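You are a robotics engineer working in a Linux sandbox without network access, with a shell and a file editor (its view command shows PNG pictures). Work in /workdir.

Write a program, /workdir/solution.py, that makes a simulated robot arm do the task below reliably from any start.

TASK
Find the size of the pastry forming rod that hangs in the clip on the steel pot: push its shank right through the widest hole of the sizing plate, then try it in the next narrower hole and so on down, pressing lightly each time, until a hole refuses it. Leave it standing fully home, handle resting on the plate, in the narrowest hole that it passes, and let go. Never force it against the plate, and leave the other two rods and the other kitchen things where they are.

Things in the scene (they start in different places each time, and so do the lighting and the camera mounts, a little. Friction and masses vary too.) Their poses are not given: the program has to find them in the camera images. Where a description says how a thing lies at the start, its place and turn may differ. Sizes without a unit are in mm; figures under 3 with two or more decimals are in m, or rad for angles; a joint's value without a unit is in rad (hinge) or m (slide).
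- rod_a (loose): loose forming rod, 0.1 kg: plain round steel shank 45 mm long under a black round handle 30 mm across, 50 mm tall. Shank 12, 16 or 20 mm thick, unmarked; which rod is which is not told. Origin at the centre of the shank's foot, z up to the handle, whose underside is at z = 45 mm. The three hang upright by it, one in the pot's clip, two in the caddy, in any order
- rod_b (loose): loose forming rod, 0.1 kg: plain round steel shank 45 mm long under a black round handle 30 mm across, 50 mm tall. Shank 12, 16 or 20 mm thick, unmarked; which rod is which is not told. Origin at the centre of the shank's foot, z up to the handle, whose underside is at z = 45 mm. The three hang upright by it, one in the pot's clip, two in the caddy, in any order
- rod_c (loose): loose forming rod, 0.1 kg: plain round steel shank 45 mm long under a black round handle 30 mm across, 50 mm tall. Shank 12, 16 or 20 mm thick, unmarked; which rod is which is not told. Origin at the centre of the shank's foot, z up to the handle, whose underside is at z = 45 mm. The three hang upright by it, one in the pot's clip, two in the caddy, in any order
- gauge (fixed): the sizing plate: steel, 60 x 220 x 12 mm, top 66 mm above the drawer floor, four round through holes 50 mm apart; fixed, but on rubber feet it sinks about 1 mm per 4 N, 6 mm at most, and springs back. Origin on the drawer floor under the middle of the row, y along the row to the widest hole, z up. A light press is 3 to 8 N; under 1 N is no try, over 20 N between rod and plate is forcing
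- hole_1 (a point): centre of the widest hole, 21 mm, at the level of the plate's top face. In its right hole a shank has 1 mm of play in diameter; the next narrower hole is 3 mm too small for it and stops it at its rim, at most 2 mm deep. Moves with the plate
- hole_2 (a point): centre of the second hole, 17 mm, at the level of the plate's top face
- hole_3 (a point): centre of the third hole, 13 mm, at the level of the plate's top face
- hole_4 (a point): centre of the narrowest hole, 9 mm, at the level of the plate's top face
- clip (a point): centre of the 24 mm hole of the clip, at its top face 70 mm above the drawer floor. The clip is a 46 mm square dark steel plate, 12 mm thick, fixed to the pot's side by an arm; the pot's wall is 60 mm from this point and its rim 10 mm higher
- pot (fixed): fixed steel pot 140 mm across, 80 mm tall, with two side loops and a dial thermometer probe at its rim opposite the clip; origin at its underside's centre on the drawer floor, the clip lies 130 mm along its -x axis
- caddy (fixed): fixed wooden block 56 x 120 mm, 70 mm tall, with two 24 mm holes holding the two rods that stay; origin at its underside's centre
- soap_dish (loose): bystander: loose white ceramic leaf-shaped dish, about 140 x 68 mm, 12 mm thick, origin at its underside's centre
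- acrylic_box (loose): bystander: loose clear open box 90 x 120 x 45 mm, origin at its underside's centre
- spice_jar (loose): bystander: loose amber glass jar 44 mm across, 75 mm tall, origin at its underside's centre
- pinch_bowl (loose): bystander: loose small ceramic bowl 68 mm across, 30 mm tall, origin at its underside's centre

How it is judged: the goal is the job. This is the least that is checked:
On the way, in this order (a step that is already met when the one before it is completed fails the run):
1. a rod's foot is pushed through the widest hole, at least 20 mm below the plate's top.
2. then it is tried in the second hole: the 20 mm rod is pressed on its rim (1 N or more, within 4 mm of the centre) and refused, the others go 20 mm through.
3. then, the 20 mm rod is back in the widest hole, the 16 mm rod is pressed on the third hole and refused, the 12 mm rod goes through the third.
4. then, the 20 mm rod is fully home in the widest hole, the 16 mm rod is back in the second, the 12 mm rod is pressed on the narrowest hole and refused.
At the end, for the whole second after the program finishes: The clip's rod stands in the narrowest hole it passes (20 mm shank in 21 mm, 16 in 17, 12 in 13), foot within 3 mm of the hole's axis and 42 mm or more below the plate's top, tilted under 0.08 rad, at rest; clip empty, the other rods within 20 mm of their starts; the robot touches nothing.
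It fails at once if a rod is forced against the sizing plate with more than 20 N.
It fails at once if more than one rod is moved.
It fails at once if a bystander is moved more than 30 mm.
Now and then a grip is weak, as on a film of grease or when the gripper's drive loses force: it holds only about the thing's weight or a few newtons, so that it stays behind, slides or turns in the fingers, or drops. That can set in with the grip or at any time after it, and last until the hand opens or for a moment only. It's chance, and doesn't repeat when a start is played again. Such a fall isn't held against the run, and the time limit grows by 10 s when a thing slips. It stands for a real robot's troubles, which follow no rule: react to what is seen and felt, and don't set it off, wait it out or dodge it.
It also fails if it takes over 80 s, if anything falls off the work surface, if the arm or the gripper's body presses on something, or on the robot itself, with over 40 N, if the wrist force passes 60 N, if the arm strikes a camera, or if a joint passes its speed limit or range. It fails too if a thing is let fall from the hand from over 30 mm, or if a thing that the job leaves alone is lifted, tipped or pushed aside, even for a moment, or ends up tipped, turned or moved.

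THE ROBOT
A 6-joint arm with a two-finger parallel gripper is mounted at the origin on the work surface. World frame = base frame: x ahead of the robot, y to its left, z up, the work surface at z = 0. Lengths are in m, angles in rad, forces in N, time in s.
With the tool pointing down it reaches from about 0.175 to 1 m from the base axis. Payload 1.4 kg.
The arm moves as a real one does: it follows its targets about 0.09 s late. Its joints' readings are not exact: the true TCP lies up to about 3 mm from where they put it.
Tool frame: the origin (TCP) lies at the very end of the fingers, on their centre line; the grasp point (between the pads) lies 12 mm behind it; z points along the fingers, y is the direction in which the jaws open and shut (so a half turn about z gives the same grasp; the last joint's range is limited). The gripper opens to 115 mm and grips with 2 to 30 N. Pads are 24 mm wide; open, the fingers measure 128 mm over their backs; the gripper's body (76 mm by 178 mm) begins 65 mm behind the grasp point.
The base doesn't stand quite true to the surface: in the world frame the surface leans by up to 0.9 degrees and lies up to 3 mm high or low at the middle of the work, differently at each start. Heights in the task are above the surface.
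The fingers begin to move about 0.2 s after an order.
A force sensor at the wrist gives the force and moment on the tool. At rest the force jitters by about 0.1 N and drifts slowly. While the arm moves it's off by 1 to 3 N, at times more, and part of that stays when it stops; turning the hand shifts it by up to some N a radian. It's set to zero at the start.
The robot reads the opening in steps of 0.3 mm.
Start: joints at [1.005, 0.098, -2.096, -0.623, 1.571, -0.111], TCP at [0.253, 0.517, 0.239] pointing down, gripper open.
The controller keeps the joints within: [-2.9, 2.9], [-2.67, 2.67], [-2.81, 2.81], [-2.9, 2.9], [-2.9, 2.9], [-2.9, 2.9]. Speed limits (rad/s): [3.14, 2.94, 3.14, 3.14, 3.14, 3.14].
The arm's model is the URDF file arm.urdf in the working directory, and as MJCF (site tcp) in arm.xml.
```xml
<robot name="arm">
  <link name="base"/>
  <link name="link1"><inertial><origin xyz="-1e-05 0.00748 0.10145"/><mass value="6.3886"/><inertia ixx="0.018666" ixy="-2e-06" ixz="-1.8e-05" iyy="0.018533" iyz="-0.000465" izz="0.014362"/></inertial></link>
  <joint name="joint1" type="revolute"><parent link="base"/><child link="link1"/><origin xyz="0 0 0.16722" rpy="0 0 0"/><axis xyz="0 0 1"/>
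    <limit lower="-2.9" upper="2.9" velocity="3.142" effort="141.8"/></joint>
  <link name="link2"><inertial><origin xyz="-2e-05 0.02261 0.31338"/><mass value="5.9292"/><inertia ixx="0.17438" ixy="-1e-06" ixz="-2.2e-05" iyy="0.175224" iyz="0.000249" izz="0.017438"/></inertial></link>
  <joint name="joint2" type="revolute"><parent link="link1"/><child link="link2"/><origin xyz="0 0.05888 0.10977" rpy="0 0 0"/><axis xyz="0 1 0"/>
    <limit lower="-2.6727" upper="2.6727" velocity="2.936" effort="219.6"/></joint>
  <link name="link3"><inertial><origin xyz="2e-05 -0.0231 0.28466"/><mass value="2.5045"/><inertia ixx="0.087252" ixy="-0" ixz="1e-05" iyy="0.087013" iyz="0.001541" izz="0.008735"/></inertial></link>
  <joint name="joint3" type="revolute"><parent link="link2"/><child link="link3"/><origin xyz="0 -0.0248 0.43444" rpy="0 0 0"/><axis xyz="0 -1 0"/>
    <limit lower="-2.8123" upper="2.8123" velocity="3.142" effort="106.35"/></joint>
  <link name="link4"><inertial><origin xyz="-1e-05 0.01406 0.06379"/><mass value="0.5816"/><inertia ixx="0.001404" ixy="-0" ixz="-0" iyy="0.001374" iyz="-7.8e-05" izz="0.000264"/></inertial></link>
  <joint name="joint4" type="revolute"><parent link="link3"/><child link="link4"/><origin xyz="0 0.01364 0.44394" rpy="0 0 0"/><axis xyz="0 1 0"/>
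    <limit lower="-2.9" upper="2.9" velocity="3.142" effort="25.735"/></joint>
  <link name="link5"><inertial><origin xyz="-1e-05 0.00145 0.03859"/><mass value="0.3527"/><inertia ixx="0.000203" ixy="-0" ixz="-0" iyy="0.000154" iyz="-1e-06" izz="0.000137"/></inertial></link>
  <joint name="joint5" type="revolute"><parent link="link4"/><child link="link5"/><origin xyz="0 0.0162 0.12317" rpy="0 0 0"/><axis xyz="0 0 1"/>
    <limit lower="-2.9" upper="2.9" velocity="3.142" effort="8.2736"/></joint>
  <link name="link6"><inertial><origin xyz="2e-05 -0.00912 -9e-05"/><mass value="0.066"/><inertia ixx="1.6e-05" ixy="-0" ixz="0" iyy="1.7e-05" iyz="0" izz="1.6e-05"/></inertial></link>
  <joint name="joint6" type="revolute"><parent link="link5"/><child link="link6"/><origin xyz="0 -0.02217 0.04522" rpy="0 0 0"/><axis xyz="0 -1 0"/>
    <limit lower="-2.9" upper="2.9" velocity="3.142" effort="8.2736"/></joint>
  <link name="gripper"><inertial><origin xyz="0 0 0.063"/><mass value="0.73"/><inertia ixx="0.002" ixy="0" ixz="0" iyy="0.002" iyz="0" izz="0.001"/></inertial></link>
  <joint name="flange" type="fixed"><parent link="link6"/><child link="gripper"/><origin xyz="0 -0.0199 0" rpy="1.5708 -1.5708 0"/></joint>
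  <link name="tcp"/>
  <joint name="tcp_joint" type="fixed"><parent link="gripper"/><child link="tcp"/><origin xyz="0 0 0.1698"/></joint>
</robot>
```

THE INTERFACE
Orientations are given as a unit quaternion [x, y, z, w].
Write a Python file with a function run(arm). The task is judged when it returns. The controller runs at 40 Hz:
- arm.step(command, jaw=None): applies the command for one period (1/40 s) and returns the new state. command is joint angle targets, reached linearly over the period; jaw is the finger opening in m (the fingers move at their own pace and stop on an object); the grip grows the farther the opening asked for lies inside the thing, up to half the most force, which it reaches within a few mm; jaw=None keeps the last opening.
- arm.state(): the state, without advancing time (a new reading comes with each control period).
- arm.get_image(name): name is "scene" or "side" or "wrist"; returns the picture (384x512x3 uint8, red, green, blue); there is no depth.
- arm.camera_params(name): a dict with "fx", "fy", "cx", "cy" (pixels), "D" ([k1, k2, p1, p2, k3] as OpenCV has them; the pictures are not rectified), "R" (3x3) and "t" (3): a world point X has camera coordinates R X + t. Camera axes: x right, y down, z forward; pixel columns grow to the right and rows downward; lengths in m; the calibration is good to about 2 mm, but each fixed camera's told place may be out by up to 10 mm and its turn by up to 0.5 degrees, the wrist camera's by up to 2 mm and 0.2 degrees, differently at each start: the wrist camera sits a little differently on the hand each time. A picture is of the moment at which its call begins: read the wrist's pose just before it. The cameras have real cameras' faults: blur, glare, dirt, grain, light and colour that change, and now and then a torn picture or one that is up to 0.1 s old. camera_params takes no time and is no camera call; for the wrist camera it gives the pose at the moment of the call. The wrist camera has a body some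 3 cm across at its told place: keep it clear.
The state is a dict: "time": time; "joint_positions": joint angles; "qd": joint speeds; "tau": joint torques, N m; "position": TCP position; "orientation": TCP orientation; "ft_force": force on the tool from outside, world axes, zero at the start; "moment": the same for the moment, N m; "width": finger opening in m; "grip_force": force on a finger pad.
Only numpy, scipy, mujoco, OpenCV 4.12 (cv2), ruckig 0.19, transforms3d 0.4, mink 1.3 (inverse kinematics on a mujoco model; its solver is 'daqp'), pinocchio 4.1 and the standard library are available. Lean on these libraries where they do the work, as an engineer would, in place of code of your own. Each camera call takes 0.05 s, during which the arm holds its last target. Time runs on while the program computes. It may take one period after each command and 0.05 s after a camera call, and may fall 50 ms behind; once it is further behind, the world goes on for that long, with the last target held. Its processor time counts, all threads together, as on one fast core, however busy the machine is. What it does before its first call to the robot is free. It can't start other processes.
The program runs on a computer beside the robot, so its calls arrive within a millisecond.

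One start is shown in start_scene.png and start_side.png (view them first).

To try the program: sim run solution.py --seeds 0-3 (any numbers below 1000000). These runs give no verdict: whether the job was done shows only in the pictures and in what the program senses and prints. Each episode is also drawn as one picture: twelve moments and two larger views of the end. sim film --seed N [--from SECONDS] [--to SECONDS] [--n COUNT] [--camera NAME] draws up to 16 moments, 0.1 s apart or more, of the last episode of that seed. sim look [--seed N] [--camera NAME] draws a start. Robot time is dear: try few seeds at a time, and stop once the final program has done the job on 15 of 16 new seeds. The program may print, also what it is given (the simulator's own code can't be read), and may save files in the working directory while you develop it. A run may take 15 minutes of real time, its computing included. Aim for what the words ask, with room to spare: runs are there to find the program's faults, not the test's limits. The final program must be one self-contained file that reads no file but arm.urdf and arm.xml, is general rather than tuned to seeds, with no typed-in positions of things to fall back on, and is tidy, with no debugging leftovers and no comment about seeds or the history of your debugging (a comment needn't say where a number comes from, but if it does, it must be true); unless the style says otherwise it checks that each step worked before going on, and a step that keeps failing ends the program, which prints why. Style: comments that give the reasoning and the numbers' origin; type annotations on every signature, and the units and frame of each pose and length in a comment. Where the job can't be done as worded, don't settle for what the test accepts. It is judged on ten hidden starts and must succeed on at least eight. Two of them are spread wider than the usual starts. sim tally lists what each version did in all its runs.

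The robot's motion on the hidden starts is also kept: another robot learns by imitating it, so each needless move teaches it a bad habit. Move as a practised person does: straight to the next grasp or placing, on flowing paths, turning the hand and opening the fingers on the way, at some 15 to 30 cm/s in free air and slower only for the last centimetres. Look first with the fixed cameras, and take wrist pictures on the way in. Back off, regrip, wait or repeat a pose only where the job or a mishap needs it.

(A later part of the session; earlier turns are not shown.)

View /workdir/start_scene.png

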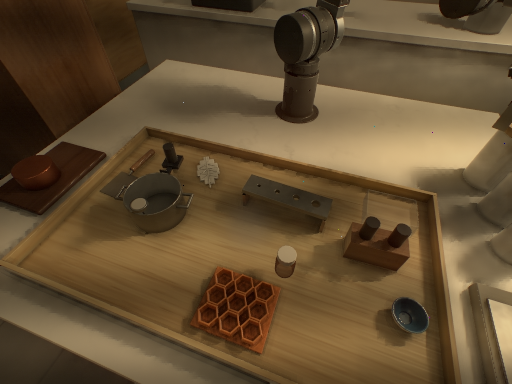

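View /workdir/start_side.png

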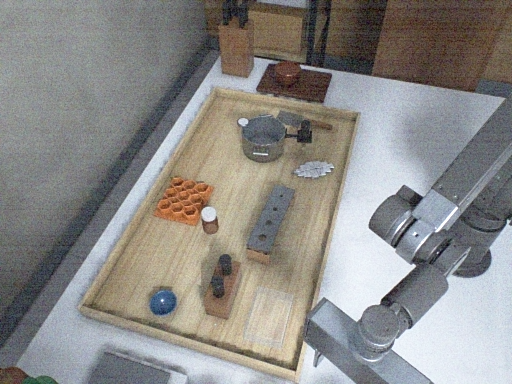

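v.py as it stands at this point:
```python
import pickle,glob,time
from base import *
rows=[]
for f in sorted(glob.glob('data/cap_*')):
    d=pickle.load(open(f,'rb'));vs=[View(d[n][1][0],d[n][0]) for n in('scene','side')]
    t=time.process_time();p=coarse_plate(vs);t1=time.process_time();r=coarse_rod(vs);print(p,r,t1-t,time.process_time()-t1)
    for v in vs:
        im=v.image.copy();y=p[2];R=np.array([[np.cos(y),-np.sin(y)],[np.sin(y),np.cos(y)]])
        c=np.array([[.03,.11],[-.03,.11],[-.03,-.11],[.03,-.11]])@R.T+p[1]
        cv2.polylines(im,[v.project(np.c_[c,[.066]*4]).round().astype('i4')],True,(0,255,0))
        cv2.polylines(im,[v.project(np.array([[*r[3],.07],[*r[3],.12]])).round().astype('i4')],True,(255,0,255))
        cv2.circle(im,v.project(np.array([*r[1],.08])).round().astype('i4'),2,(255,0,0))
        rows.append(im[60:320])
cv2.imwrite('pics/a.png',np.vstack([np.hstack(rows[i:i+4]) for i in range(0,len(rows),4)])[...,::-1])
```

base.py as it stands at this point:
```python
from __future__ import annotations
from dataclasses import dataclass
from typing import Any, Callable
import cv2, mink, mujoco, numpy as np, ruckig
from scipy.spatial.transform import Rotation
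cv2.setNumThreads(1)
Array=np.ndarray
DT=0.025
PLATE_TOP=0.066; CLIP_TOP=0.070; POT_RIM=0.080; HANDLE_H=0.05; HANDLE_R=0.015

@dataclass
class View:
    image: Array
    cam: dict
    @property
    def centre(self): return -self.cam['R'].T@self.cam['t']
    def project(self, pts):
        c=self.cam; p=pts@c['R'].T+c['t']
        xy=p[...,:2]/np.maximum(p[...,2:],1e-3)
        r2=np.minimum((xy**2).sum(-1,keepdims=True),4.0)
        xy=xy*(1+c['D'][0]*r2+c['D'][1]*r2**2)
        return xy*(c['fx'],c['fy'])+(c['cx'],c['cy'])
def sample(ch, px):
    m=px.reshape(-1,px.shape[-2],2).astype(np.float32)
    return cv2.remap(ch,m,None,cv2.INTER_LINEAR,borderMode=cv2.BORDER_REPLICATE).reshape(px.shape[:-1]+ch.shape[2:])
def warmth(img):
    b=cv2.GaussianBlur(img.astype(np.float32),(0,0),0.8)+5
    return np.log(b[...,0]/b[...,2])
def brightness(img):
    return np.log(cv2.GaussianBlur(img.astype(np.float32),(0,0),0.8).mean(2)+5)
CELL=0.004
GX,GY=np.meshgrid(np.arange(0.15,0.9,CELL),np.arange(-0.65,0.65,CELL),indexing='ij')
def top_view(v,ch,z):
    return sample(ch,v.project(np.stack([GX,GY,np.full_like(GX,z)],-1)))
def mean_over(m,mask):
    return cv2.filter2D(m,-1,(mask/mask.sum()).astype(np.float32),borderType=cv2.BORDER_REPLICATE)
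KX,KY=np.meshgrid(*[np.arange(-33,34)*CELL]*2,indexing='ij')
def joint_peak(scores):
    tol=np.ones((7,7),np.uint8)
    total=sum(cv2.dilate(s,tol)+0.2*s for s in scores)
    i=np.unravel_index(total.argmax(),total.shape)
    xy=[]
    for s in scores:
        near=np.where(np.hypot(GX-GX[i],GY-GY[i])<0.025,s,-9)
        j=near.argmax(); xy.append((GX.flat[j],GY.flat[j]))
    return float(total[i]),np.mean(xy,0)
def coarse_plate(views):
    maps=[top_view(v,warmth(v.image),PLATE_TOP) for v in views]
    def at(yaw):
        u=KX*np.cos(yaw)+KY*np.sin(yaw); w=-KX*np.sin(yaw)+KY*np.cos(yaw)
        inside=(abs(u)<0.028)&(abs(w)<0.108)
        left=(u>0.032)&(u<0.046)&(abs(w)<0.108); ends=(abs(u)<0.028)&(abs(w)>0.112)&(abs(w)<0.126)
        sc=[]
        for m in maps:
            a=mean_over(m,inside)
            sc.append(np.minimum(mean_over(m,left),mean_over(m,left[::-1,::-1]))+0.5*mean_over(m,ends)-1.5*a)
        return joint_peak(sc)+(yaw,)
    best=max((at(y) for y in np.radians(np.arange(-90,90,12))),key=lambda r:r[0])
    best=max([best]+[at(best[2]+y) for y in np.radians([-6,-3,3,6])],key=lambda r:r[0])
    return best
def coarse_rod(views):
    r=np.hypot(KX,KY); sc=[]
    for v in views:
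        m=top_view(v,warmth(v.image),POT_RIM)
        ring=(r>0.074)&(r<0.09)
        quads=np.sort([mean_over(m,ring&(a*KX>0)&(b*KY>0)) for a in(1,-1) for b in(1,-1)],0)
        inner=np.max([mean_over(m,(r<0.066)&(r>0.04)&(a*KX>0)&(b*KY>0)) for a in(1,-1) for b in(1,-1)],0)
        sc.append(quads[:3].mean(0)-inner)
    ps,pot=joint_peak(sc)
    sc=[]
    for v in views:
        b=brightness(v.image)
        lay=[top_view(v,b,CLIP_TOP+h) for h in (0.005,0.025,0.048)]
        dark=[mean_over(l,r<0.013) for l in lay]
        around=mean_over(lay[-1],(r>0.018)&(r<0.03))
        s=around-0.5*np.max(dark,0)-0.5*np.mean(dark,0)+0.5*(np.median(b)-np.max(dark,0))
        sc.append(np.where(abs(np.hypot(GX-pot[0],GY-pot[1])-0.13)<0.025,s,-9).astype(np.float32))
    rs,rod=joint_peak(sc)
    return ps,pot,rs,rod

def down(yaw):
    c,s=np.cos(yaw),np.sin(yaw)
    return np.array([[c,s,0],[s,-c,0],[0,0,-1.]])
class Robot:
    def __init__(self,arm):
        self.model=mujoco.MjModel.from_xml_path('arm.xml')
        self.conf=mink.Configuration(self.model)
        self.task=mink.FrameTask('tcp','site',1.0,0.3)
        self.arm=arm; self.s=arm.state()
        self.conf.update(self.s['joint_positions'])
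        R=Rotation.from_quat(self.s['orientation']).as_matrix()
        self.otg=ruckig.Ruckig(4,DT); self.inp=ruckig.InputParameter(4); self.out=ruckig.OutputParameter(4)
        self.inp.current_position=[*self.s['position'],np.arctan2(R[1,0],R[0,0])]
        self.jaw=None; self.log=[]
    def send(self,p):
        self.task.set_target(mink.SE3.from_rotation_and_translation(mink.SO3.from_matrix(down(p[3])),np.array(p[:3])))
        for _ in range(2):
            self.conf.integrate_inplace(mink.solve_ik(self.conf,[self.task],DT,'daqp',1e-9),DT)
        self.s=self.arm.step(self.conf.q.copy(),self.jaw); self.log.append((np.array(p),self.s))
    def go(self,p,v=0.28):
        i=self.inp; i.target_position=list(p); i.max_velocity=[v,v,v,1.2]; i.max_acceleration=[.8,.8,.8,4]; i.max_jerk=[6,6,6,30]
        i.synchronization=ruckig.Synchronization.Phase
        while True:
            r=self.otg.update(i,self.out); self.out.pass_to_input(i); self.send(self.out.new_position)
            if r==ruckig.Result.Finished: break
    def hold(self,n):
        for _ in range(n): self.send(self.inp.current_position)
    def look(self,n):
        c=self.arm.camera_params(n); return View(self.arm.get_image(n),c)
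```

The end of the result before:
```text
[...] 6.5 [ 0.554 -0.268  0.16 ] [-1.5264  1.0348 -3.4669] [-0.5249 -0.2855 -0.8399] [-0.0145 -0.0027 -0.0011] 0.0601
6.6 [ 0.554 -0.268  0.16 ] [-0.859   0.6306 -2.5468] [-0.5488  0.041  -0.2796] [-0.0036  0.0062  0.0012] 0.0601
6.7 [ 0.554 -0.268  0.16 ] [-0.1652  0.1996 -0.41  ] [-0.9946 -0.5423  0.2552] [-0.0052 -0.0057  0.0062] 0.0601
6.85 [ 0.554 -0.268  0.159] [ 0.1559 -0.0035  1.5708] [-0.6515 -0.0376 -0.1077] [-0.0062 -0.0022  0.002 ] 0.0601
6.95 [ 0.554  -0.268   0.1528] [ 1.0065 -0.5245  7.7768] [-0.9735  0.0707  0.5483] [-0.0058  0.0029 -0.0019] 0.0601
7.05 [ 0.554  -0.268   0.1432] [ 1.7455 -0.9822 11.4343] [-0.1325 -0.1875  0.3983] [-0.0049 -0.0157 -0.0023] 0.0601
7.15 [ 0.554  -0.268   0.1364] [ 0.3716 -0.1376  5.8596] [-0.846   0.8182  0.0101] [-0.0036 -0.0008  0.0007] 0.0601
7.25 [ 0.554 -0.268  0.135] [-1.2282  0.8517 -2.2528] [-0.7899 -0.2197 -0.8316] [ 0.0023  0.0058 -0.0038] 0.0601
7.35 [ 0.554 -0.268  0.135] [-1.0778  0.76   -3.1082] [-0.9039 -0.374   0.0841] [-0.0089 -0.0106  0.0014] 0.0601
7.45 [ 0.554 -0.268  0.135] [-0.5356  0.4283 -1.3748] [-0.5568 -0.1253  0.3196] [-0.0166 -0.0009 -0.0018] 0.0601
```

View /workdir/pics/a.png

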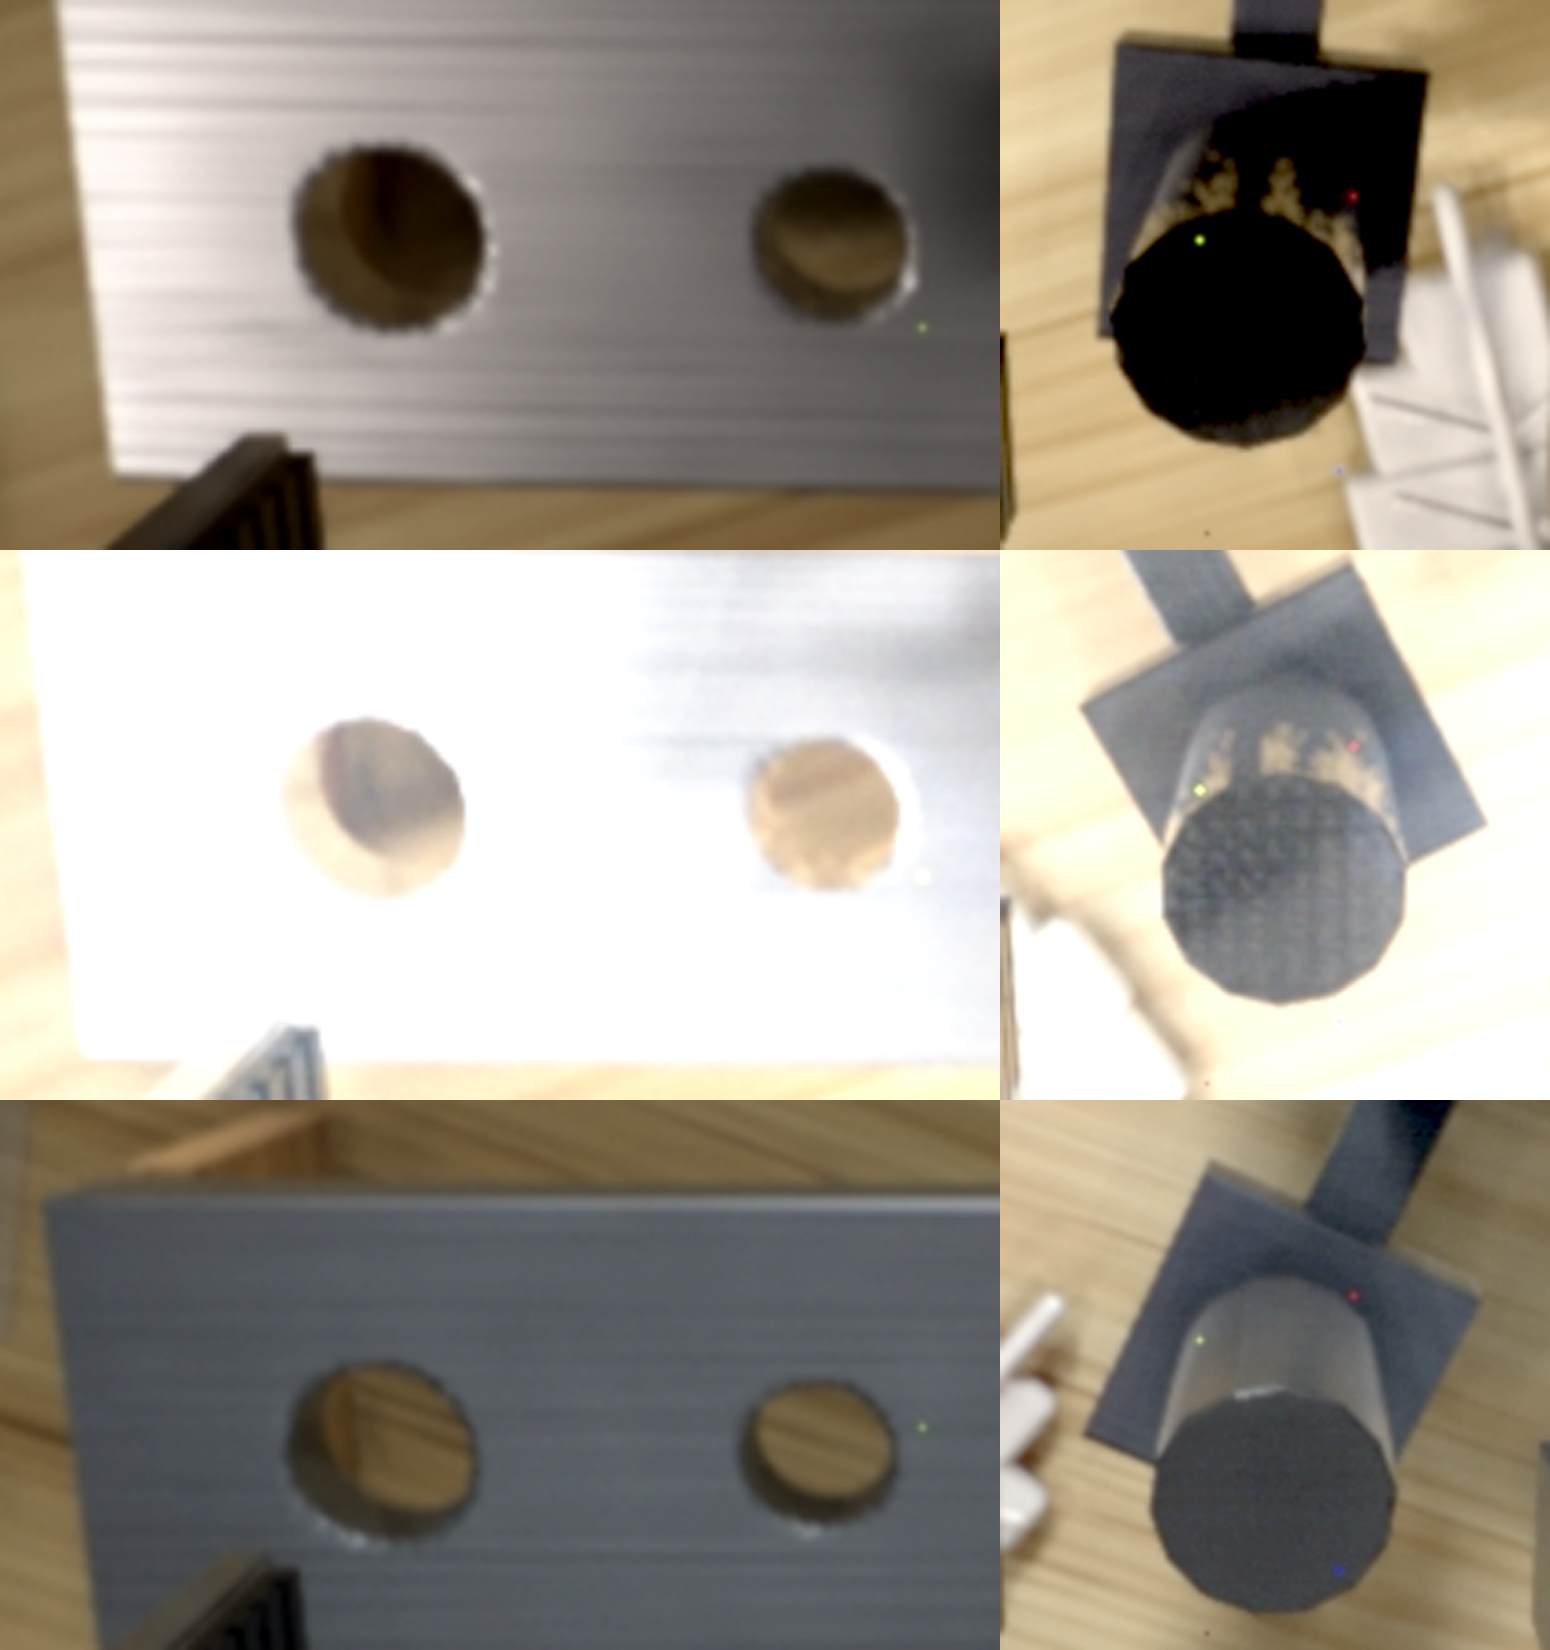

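```bash
cd /workdir; cat > idn.py <<'E'
import pickle,glob
from base import *
import matplotlib
E
python3 -c "import matplotlib; print('mpl')"; cat > idn.py <<'E'
import pickle,glob
from base import *
np.set_printoptions(precision=4,suppress=True,linewidth=200)
class A:
    def __init__(s,st): s.st=st; s.q=[]
    def state(s): return s.st
    def step(s,q,j): s.q.append(q); return s.st
for f in sorted(glob.glob('data/ex_*')):
    d=pickle.load(open(f,'rb'));L=d['log'];a=A(L[0][1]);r=Robot(a)
    for p,s in L: r.send(p)
    t=np.array([s['time'] for p,s in L]);qc=np.array(a.q);q=np.array([s['joint_positions'] for p,s in L])
    T=np.arange(t[0],t[-1],DT);I=lambda x:np.stack([np.interp(T,t,x[:,j]) for j in range(6)],1)
    qc,q=I(qc),I(q)
    # FIR from command increments to tracking error
    for j in (0,1,2,3):
        n=40;dq=np.diff(qc[:,j],prepend=qc[0,j]);X=np.stack([np.r_[np.zeros(k),dq[:len(dq)-k]] for k in range(n)],1)
        D=np.diff(np.eye(n),2,axis=0)*2e-3
        h=np.linalg.lstsq(np.r_[X,D],np.r_[qc[:,j]-q[:,j],np.zeros(n-2)],rcond=None)[0]
        print(j,(1-h)[:30:2].round(2),h.sum()*DT,np.std(X@h-(qc[:,j]-q[:,j])))
E
python3 idn.py
```

```text
0 [-0.16  0.35  0.77  1.02  1.08  1.05  1.03  1.02  0.98  0.96  1.02  1.06  1.01  0.96  0.99] 0.07660982710907145 0.0004007828268356122
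1 [-0.27  0.24  0.72  1.05  1.12  1.11  1.13  1.06  0.96  0.97  1.    0.98  0.99  1.03  0.99] 0.07651877653514294 0.001025173481736328
2 [-0.33  0.21  0.76  1.16  1.23  1.08  0.94  0.93  1.01  1.06  1.01  0.95  0.98  1.01  0.98] 0.07273360680760899 0.0006523855523085754
3 [-0.24  0.52  0.94  0.96  0.88  0.94  1.03  1.03  1.    1.    1.    0.98  0.98  1.01  0.99] 0.07773232109087673 0.0004094935836632254
0 [-0.24  0.4   0.81  1.01  1.07  1.05  1.01  1.01  0.99  0.97  1.02  1.06  1.01  0.96  0.99] 0.07688492209326869 0.00030832800166738955
1 [-0.21  0.24  0.72  1.03  1.09  1.13  1.15  1.03  0.94  1.01  1.04  0.97  0.98  1.03  0.94] 0.07185643176710388 0.0008934780153924747
2 [0.15 0.12 0.56 1.1  1.24 1.13 1.04 1.   0.95 0.95 0.98 1.01 1.04 1.04 0.97] 0.07346417515922919 0.0009405225719961562
3 [-0.22  0.51  0.93  0.97  0.9   0.95  1.02  1.01  1.    1.02  1.01  0.96  0.97  1.01  1.  ] 0.07782221432172266 0.0004552600839468294
0 [-0.24  0.41  0.81  1.    1.06  1.05  1.02  1.01  0.99  0.97  1.01  1.05  1.01  0.97  0.99] 0.07638725028932064 0.000299604842249671
1 [-0.41  0.34  0.76  0.96  1.06  1.15  1.18  1.03  0.93  0.99  1.02  0.98  1.01  1.02  0.89] 0.07560877178172463 0.0009921948753074236
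2 [0.19 0.13 0.55 1.08 1.24 1.15 1.07 1.   0.91 0.9  0.99 1.05 1.05 1.02 0.98] 0.07351216799779765 0.0009942385166166164
3 [-0.23  0.52  0.94  0.97  0.9   0.94  1.02  1.01  1.    1.03  1.01  0.95  0.97  1.01  1.  ] 0.07800795903515319 0.0005199533718378282
Traceback (most recent call last):
  File "<string>", line 1, in <module>
    import matplotlib; print('mpl')
    ^^^^^^^^^^^^^^^^^
ModuleNotFoundError: No module named 'matplotlib'
```

```bash
cd /workdir; cat > idn.py <<'E'
import pickle,glob
from base import *
np.set_printoptions(precision=5,suppress=True,linewidth=200)
for f in sorted(glob.glob('data/ex_*')):
    d=pickle.load(open(f,'rb'));L=d['log']
    t=np.array([s['time'] for p,s in L]);c=np.array([p[:3] for p,s in L]);x=np.array([s['position'] for p,s in L])
    T=np.arange(t[0],t[-1],DT);I=lambda x,T=T,t=t:np.stack([np.interp(T,t,x[:,j]) for j in range(3)],1)
    c,x=I(c),I(x);cd=I(c,T-0.076,T);e=x-cd
    a=np.gradient(np.gradient(cd,DT,axis=0),DT,axis=0)
    print('rms',e.std(0)*1e3)
    for lag in (0,0.05,0.1,0.15):
        al=I(a,T-lag,T);K=np.linalg.lstsq(al,e,rcond=None)[0];print(lag,K.ravel(),(e-al@K).std(0)*1e3)
E
python3 idn.py
```

```text
rms [0.79905 0.50241 1.42883]
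0 [-0.00115  0.00052 -0.00074 -0.00105 -0.00083 -0.00009 -0.0017   0.00018 -0.00338] [0.62866 0.34302 1.10173]
0.05 [-0.00144  0.00056 -0.00091 -0.00102 -0.00088 -0.00014 -0.00223  0.00029 -0.00461] [0.51092 0.31072 0.70769]
0.1 [-0.00149  0.00053 -0.00084 -0.00088 -0.00088 -0.00011 -0.00225  0.00031 -0.00486] [0.51345 0.31291 0.57191]
0.15 [-0.00133  0.00045 -0.00054 -0.00065 -0.00083  0.      -0.00177  0.00022 -0.00405] [0.63472 0.35332 0.91895]
rms [0.77231 0.45971 1.39051]
0 [-0.00068  0.00014 -0.00156 -0.00081 -0.00078 -0.00019 -0.00173  0.00033 -0.00334] [0.60268 0.35158 1.06823]
0.05 [-0.00119  0.00033 -0.00214 -0.00089 -0.0008  -0.00048 -0.00222  0.00047 -0.00455] [0.49181 0.31395 0.69953]
0.1 [-0.0014   0.00039 -0.00232 -0.00084 -0.00079 -0.0006  -0.00223  0.00047 -0.00481] [0.49877 0.3083  0.57398]
0.15 [-0.00129  0.00029 -0.00199 -0.00065 -0.00076 -0.00052 -0.00177  0.00034 -0.00402] [0.61696 0.34231 0.90196]
rms [0.76898 0.51368 1.49032]
0 [ 0.00178 -0.00061 -0.00252  0.00038 -0.00118 -0.00033 -0.0017   0.00038 -0.00347] [0.60702 0.38799 1.16147]
0.05 [ 0.00106 -0.00041 -0.0033   0.0002  -0.00117 -0.00071 -0.0022   0.00054 -0.00477] [0.49475 0.35188 0.7981 ]
0.1 [ 0.00052 -0.00038 -0.00347  0.00008 -0.00117 -0.00087 -0.00222  0.00054 -0.00506] [0.49618 0.35027 0.67722]
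0.15 [ 0.0002  -0.00056 -0.00301  0.00004 -0.00115 -0.00077 -0.00177  0.0004  -0.00424] [0.61124 0.38922 0.99222]
```

```bash
cd /workdir; cat > fit.py <<'E'
from base import *
from functools import cached_property
HOLE_D=np.array([0.021,0.017,0.013,0.009]); HOLE_Y=np.array([0.075,0.025,-0.025,-0.075])
def edge_tensor(image):
    img=cv2.GaussianBlur(image.astype(np.float32),(0,0),0.8)
    mix=np.array([[1/3,1/3,1/3],[1,0,-1],[-.5,1,-.5]],np.float32)
    ch=cv2.transform(img,mix)
    gx=cv2.Sobel(ch,-1,1,0,scale=1/8); gy=cv2.Sobel(ch,-1,0,1,scale=1/8)
    level=np.minimum(cv2.blur(ch[...,0],(15,15)),120)+15
    one=np.ones((1,3),np.float32)
    return cv2.merge([cv2.transform(a*b,one)/level**2 for a,b in((gx,gx),(gx,gy),(gy,gy))])
def circle(c,r,n,a0=0,a1=2*np.pi):
    a=a0+(np.arange(n)+0.5)*(a1-a0)/n; d=np.stack([np.cos(a),np.sin(a),0*a],1)
    return np.stack([c+r*d,np.cross([0,0,1],d),d],1)
def line(a,b,out,n):
    a,b=np.array(a,float),np.array(b,float); t=((np.arange(n)+0.5)/n)[:,None]
    return np.stack([a+t*(b-a),np.tile((b-a)/np.linalg.norm(b-a),(n,1)),np.tile(out,(n,1))],1)
def box(hx,hy,z,nx,ny):
    return np.concatenate([line((s*hx,-hy,z),(s*hx,hy,z),(s,0,0),ny) for s in(1,-1)]+[line((-hx,s*hy,z),(hx,s*hy,z),(0,s,0),nx) for s in(1,-1)])
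def placed(e,pos,rot):
    e=e@Rotation.from_rotvec(rot).as_matrix().T; e[:,0]+=pos; return e
def in_image(view,e):
    p=view.project(e[:,0]); t=view.project(e[:,0]+1e-4*e[:,1])-p
    n=np.stack([t[:,1],-t[:,0]],1); n/=np.linalg.norm(n,axis=1,keepdims=True)
    return p,n
def quad(n): return np.stack([n[:,0]**2,2*n[:,0]*n[:,1],n[:,1]**2],1).astype(np.float32)
SOFT=0.03
def inside(p,m): return (p[:,0]>m)&(p[:,0]<511-m)&(p[:,1]>m)&(p[:,1]<383-m)
def best_shift(view,J,e,reach):
    p,n=in_image(view,e); ok=inside(p,2)
    Jp=cv2.copyMakeBorder(cv2.blur(J,(3,3)),*[reach]*4,cv2.BORDER_CONSTANT)
    tot=np.zeros((2*reach+1,)*2,np.float32)
    for (u,v),w in zip(p[ok].round().astype(int),quad(n[ok])):
        s=np.sqrt(np.abs(Jp[v:v+2*reach+1,u:u+2*reach+1]@w)); tot+=s/(s+SOFT)
    v,u=np.unravel_index(tot.argmax(),tot.shape)
    return tot.max()/max(ok.sum(),1),np.array([u,v])-reach
def refine(view,J,model,x0,sigma,shift=(0,0),windows=(4,3,2,2),mask=None):
    x0=np.array(x0,float); x=x0.copy(); sigma=np.array(sigma); shift=np.array(shift,float)
    for win in windows:
        e=model(x); p,n=in_image(view,e)
        A=np.stack([((view.project(model(x+d)[:,0])-p)*n).sum(1)*100 for d in np.diag(sigma/100)],1)
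        offs=np.arange(-win-0.5,win+0.51,0.5)
        s=np.sqrt(np.abs((sample(J,(p+shift)[:,None]+offs[None,:,None]*n[:,None])*quad(n)[:,None]).sum(2)))
        peak=(s[:,1:-1]>=s[:,:-2])&(s[:,1:-1]>s[:,2:])
        k=(peak*s[:,1:-1]*np.exp(-0.5*(offs[1:-1]/win)**2)).argmax(1)+1; i=np.arange(len(p))
        a,b,c=s[i,k-1],s[i,k],s[i,k+1]
        r=offs[k]+np.clip(0.25*(c-a)/np.maximum(2*b-a-c,1e-9),-.25,.25)+n@shift
        vis=inside(p+shift,4)
        if mask is not None: vis&=~mask(p+shift)
        w0=peak[i,k-1]*vis*b/(b+SOFT)
        z0=(x-x0)/sigma; res=r-n@shift; 
        for _ in range(5):
            w=w0/(1+(res/(0.3*win))**2)
            dz=np.linalg.solve(A.T@(w[:,None]*A)+np.eye(len(x)),A.T@(w*r)-z0); res=r-A@dz
        x+=dz*sigma; shift=np.zeros(2)
    q=float((w0*(abs(res)<1.0)).sum()/max(vis.sum(),1))
    return x,q,(p+n*r[:,None],w,vis,np.sqrt(np.diag(np.linalg.inv(A.T@(w[:,None]*A)+np.eye(len(x)))))*sigma)
RIMS=np.concatenate([circle((0,y,0),d/2,int(d*1600)) for y,d in zip(HOLE_Y,HOLE_D)]); BORDER=box(0.03,0.11,0,10,30)
def plate_model(x):
    a=RIMS.copy(); a[:,0]+=x[4]*a[:,2]; b=BORDER.copy(); b[:,0]+=x[5]*b[:,2]
    return placed(np.concatenate([a,b]),x[:3],(0,0,x[3]))
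def find_plate(view,xy,yaw):
    J=edge_tensor(view.image); c=[]
    for dy in np.radians([-3,0,3]):
        for dz in(-.006,0.003,.012):
            x=[*xy,PLATE_TOP+dz,yaw+dy,0,0]; c.append((*best_shift(view,J,plate_model(x)[::2],30),x))
    _,sh,x=max(c,key=lambda r:r[0]); out=[]
    for flip in(0,np.pi):
        out.append(refine(view,J,plate_model,np.add(x,[0,0,0,flip,0,0]),[.02,.02,.01,.05,.0003,.0003],sh))
    print([o[1] for o in out])
    return max(out,key=lambda r:r[1])
TOP=circle((0,0,0.05),0.0148,48); SQ=box(.023,.023,0,12,12)
def clip_model(x):
    return np.concatenate([placed(TOP,x[:3],(0,0,0)),placed(SQ,x[:3]+np.array([x[4],x[5],0]),(0,0,x[3]))])
def find_rod(view,xy,z,yaw):
    J=edge_tensor(view.image); c=[]
    for dy in np.radians(np.arange(-45,45,9)):
        x=np.array([*xy,z,yaw+dy,0,0]); c.append((*best_shift(view,J,clip_model(x),36),x))
    _,sh,x=max(c,key=lambda r:r[0])
    return refine(view,J,clip_model,x,[.02,.02,.005,.1,.001,.001],sh)
def draw(view,model,res,k=3,box=None):
    im=view.image; im=(255*(im/im.max())**0.7).astype('u1'); im=cv2.resize(im,None,fx=k,fy=k,interpolation=cv2.INTER_CUBIC)
    P=view.project(model(res[0])[:,0])
    for p in P: cv2.circle(im,((p+.5)*k-.5).round().astype(int),1,(0,255,0),-1)
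    for p,w in zip(*res[2][:2]):
        if w>.1: cv2.circle(im,((p+.5)*k-.5).round().astype(int),1,(255,0,0),-1)
    return im
E
cat > v.py <<'E'
import pickle,glob,time
from fit import *
np.set_printoptions(precision=2,suppress=True,linewidth=200)
rows=[]
for f in sorted(glob.glob('data/ex_*')):
    d=pickle.load(open(f,'rb'));row=[]
    for tag,s,im,cam in d['shots']:
        v=View(im,cam);t=time.process_time()
        if tag[0]=='p': r=find_plate(v,d['p'][1],d['p'][2]);m=plate_model
        else: r=find_rod(v,d['rod'],0.072,0);m=clip_model
        print(tag,r[0]*1e3,round(r[1],2),r[2][3]*1e3,round(time.process_time()-t,3))
        if tag=='p2':row.append(draw(v,m,r)[300:780,100:1400])
        if tag=='r1':row.append(draw(v,m,r)[300:780,500:1000])
    rows.append(np.hstack(row))
cv2.imwrite('pics/a.png',np.vstack(rows)[...,::-1])
E
python3 v.py
```

View /workdir/pics/a.png

```text
[0.7827116867591595, 0.4369477019912895]
p0 [ 548.14  172.82   71.65 -328.97    0.1    -0.22] 0.78 [0.14 0.14 0.55 1.52 0.08 0.13] 0.141
[0.7690345501077587, 0.44925514308885595]
p1 [ 548.12  172.85   71.66 -328.85    0.12   -0.2 ] 0.77 [0.14 0.14 0.55 1.55 0.08 0.13] 0.128
[0.6620587754523617, 0.4210436590786638]
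p2 [ 548.39  173.41   71.69 -329.28    0.27   -0.07] 0.66 [0.12 0.12 0.38 1.34 0.07 0.12] 0.132
r0 [ 533.77 -150.88   74.69 -411.94   -0.07   -0.66] 0.66 [0.37 0.24 1.23 9.79 0.31 0.26] 0.13
r1 [ 533.88 -150.29   75.09 -412.55   -0.17   -0.87] 0.69 [0.31 0.17 0.85 9.56 0.31 0.21] 0.131
r2 [ 534.22 -150.17   75.98 -406.69   -0.55   -0.78] 0.71 [0.27 0.16 0.66 8.92 0.31 0.2 ] 0.125
[0.8014757879849138, 0.37781700046583155]
p0 [ 477.45  131.41   76.33 -379.25   -0.08    0.09] 0.8 [0.13 0.13 0.5  1.53 0.09 0.13] 0.118
[0.8270344350529814, 0.4095767229452901]
p1 [ 477.37  131.46   76.29 -379.23   -0.08    0.01] 0.83 [0.13 0.13 0.51 1.48 0.09 0.13] 0.109
[0.6080988741469109, 0.38476474805809985]
p2 [ 477.79  131.56   76.52 -377.24   -0.12    0.07] 0.61 [0.12 0.11 0.36 1.48 0.08 0.13] 0.107
r0 [ 517.82 -226.63   71.54  117.6     0.05    0.46] 0.7 [ 0.39  0.23  1.26 10.19  0.3   0.25] 0.116
r1 [ 518.13 -226.5    72.56  121.53    0.1     0.24] 0.71 [0.36 0.19 0.95 9.43 0.29 0.22] 0.113
r2 [ 517.65 -226.31   71.87  118.72    0.45    0.05] 0.64 [0.31 0.16 0.74 9.18 0.27 0.21] 0.115
[0.8304413543350395, 0.42179234822591144]
p0 [459.46 112.47  71.59 362.52   0.08   0.11] 0.83 [0.16 0.11 0.49 1.53 0.09 0.13] 0.11
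[0.8321680529364224, 0.43224273330863866]
p1 [459.41 112.5   71.68 361.97   0.09   0.1 ] 0.83 [0.16 0.11 0.48 1.51 0.09 0.13] 0.108
[0.7617724188442888, 0.3979883303587464]
p2 [459.54 112.91  71.88 363.1   -0.04   0.09] 0.76 [0.14 0.09 0.31 1.31 0.08 0.11] 0.111
r0 [ 550.84 -268.72   72.71  -81.75   -0.27   -0.2 ] 0.74 [ 0.42  0.21  1.22 10.47  0.3   0.24] 0.104
r1 [ 550.9  -268.58   72.84  -85.16   -0.1    -0.12] 0.67 [ 0.39  0.18  0.92 10.89  0.3   0.21] 0.111
r2 [ 551.33 -268.36   73.82  -74.46   -0.44   -0.15] 0.68 [0.35 0.16 0.71 9.87 0.27 0.19] 0.103
```

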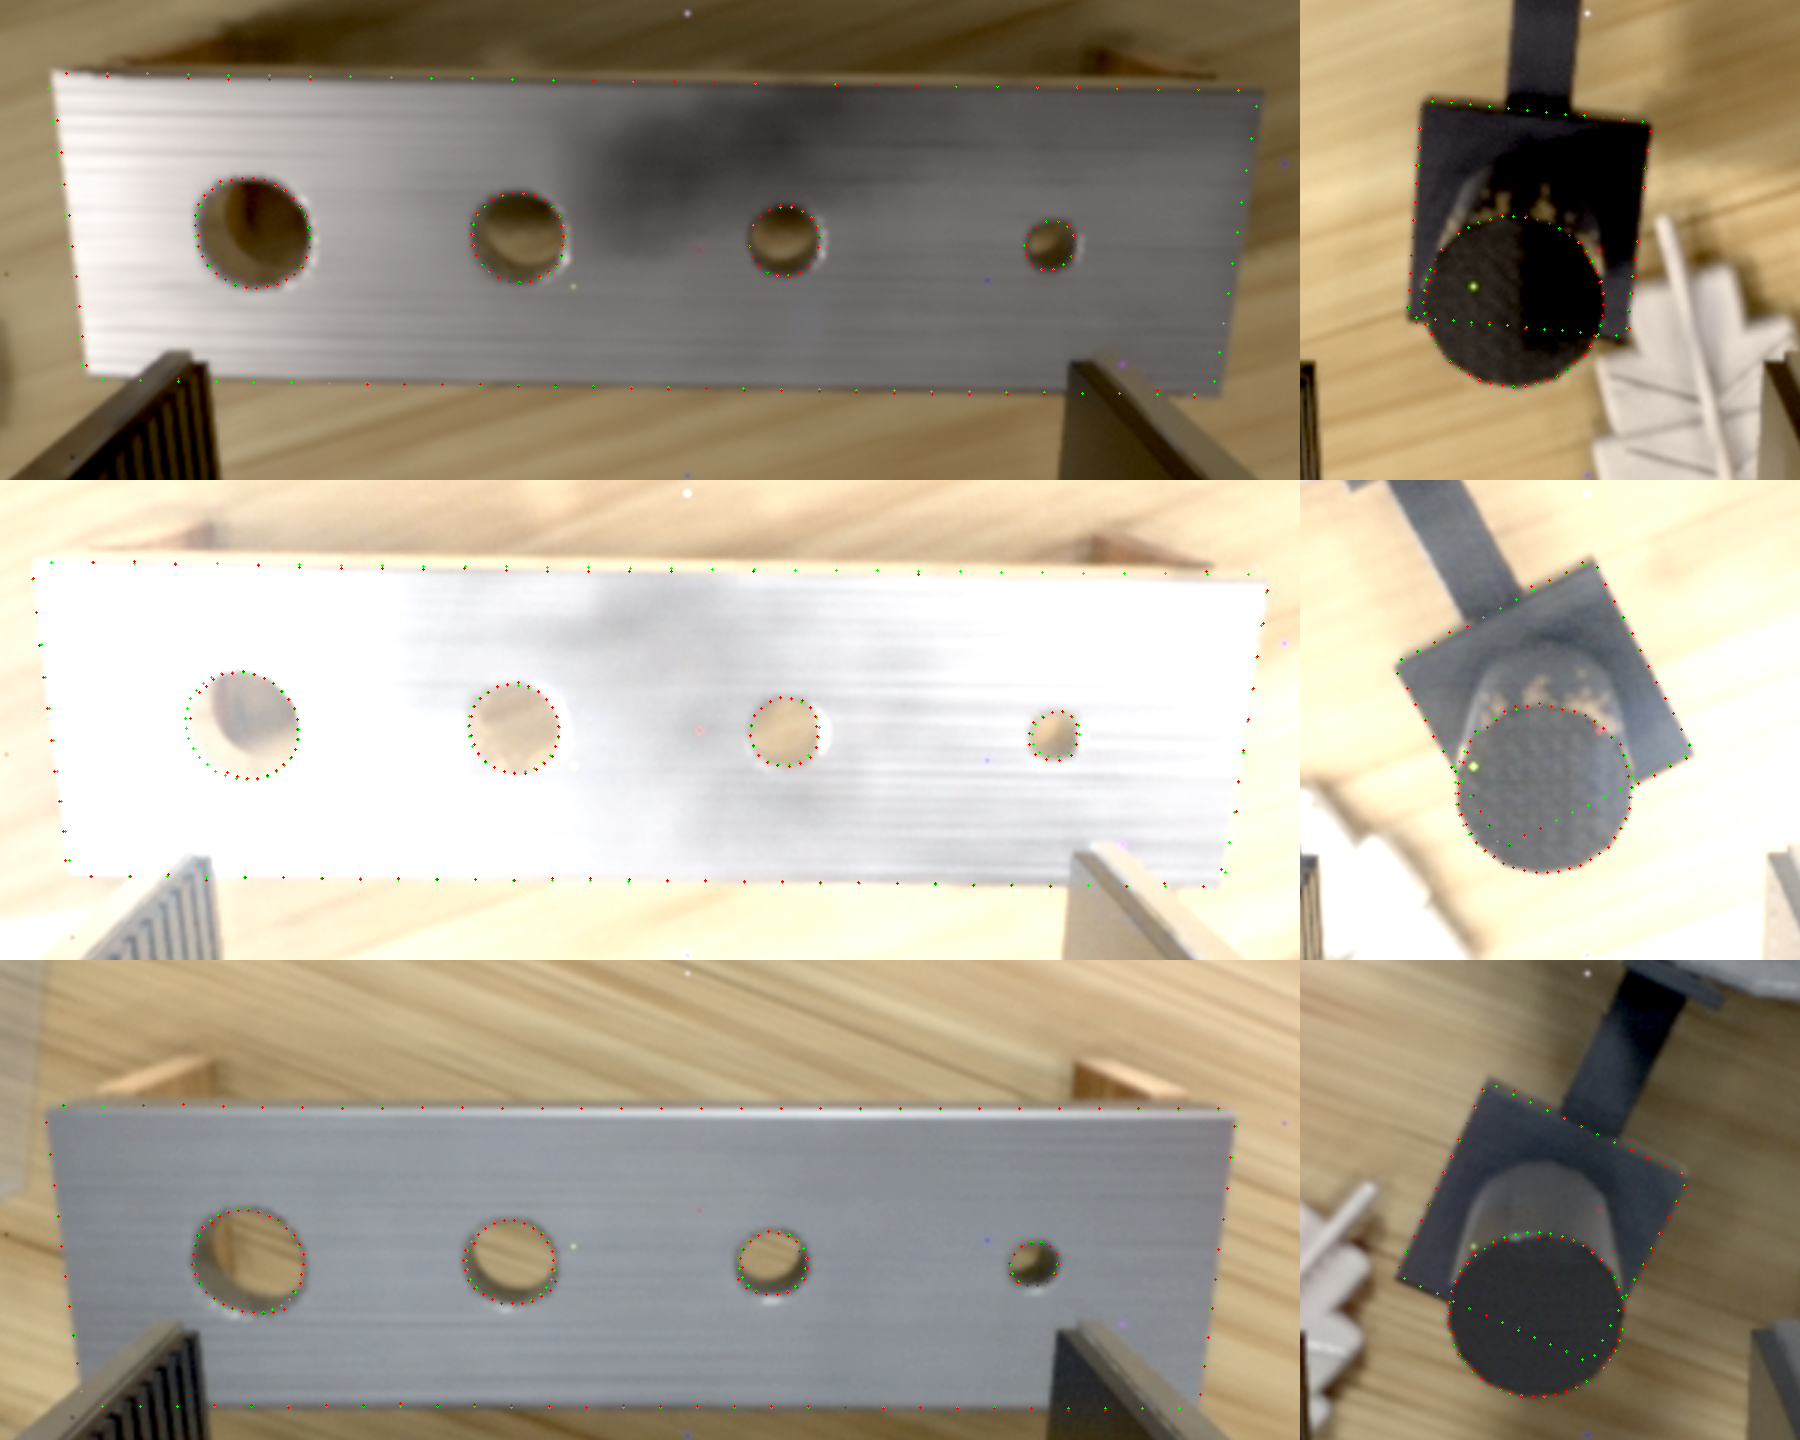

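```bash
cd /workdir; (cat base.py; tail -n +2 fit.py) | sed 's/self.send(self.out.new_position)/self.send(np.array(self.out.new_position)+np.array(self.out.new_acceleration)*[.001,.001,.004,0])/' > ex.py; cat >> ex.py <<'E'
import pickle,time
def run(arm):
    np.set_printoptions(precision=2,suppress=True,linewidth=200)
    r=Robot(arm); vs=[r.look(n) for n in('scene','side')]
    p=coarse_plate(vs); rod=coarse_rod(vs)[3]; yaw=p[2]; shots=[]
    def shot(tag):
        s=r.s; v=r.look('wrist'); shots.append((tag,s,v.image,v.cam)); return v
    r.hold(1)
    r.go([*p[1],0.2,yaw]); r.hold(3); P=find_plate(shot('p1'),p[1],yaw)[0]
    r.jaw=0.06
    r.go([*rod,0.17,yaw]); r.hold(4); R=find_rod(shot('r0'),rod,0.074,0)[0]
    r.go([*R[:2],0.135,yaw]);r.go([*R[:2],R[2]+.016,yaw]); r.hold(4); shot('pre')
    r.jaw=0.02; r.hold(28); shot('grasp')
    r.go([*R[:2],R[2]+.08,yaw]); r.hold(4); shot('lift')
    for k,off in ((0,0),(1,0),(2,0),(3,0),(3,.004)):
        h=P[:2]+HOLE_Y[k]*np.array([-np.sin(P[3]),np.cos(P[3])]); z=P[2]+.061
        h[0]+=off
        r.go([*h,z+.012,yaw]); r.hold(8); shot('h%d'%k)
        c=np.array([*h,z+.012,yaw]); f0=np.mean([s['ft_force'] for _,s in r.log[-6:]],0)
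        while c[2]>z-.012:
            f=r.s['ft_force']-f0
            if f[2]>4: break
            c[2]-=.012*DT; r.send(c)
        r.inp.current_position=list(c); r.hold(10); shot('d%d'%k)
        print(k,(r.s['position']-[*h,z])*1e3,r.s['ft_force']-f0)
        r.go([*h,z+.012,yaw])
    pickle.dump(dict(p=p,P=P,R=R,rod=rod,shots=shots,log=r.log),open('data/e2_%d.pkl'%time.time_ns(),'wb'))
E
sim run ex.py --seeds 0,1,21; python3 - <<'E'
import pickle,glob,cv2,numpy as np
rows=[]
for f in sorted(glob.glob('data/e2_*')):
    d=pickle.load(open(f,'rb'));rows.append(np.hstack([cv2.resize(d['shots'][i][2][110:384,130:380],None,fx=1.6,fy=1.6,interpolation=cv2.INTER_CUBIC) for i in (3,4,5,6,7)]))
cv2.imwrite('pics/a.png',np.vstack(rows)[...,::-1])
E
```

View /workdir/pics/a.png

```text
seed 0: ran (26.78 s, 0.36 s of it while the program computed)
  peaks (forces smoothed over 0.04 s; joint_speed as a share of its limit): {'wrist_N': 6.19, 'joint_speed': 0.22}
  printed:
    [0.7961448581739404, 0.39734947818449173]
    0 [ -0.12  -0.1  -12.66] [0.1  0.09 0.19]
    1 [ -0.06   0.17 -12.55] [0.87 1.33 0.34]
    2 [ 0.98  0.09 -5.21] [-1.37 -0.38  6.99]
    3 [ 0.97 -0.   -5.57] [-1.28 -0.36  7.13]
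    3 [ 0.97 -0.03 -5.56] [-1.37 -0.1   7.08]
seed 1: ran (28.71 s, 0.43 s of it while the program computed)
  peaks (forces smoothed over 0.04 s; joint_speed as a share of its limit): {'wrist_N': 5.98, 'joint_speed': 0.22}
  printed:
    [0.8348025617928341, 0.4313696499528556]
    0 [ -0.17  -0.03 -12.68] [-0.01  0.07  0.04]
    1 [ -0.18   0.01 -12.68] [-0.06 -0.11  0.03]
    2 [ -0.18   0.02 -12.67] [ 0.04 -0.24  0.25]
    3 [  0.39   0.04 -11.51] [-0.98  0.44  7.36]
    3 [  1.    -0.03 -11.51] [-0.92  0.17  7.23]
seed 21: ran (27.98 s, 0.41 s of it while the program computed)
  peaks (forces smoothed over 0.04 s; joint_speed as a share of its limit): {'wrist_N': 5.7, 'joint_speed': 0.22}
  printed:
    [0.7727230554339529, 0.45855142878389904]
    0 [ -0.11  -0.09 -12.66] [0.23 0.21 0.08]
    1 [ -0.13  -0.04 -12.66] [-0.06 -0.16 -0.06]
    2 [  0.42   0.04 -11.69] [-0.54 -0.57  6.34]
    3 [  0.9    0.06 -10.93] [-1.02 -0.21  6.77]
    3 [  0.87   0.05 -10.95] [-0.96 -0.15  6.73]
seed 0 drawn, picture: /workdir/pics/film_16_0.png
seed 1 drawn, picture: /workdir/pics/film_16_1.png
seed 21 drawn, picture: /workdir/pics/film_16_21.png
3 run
```

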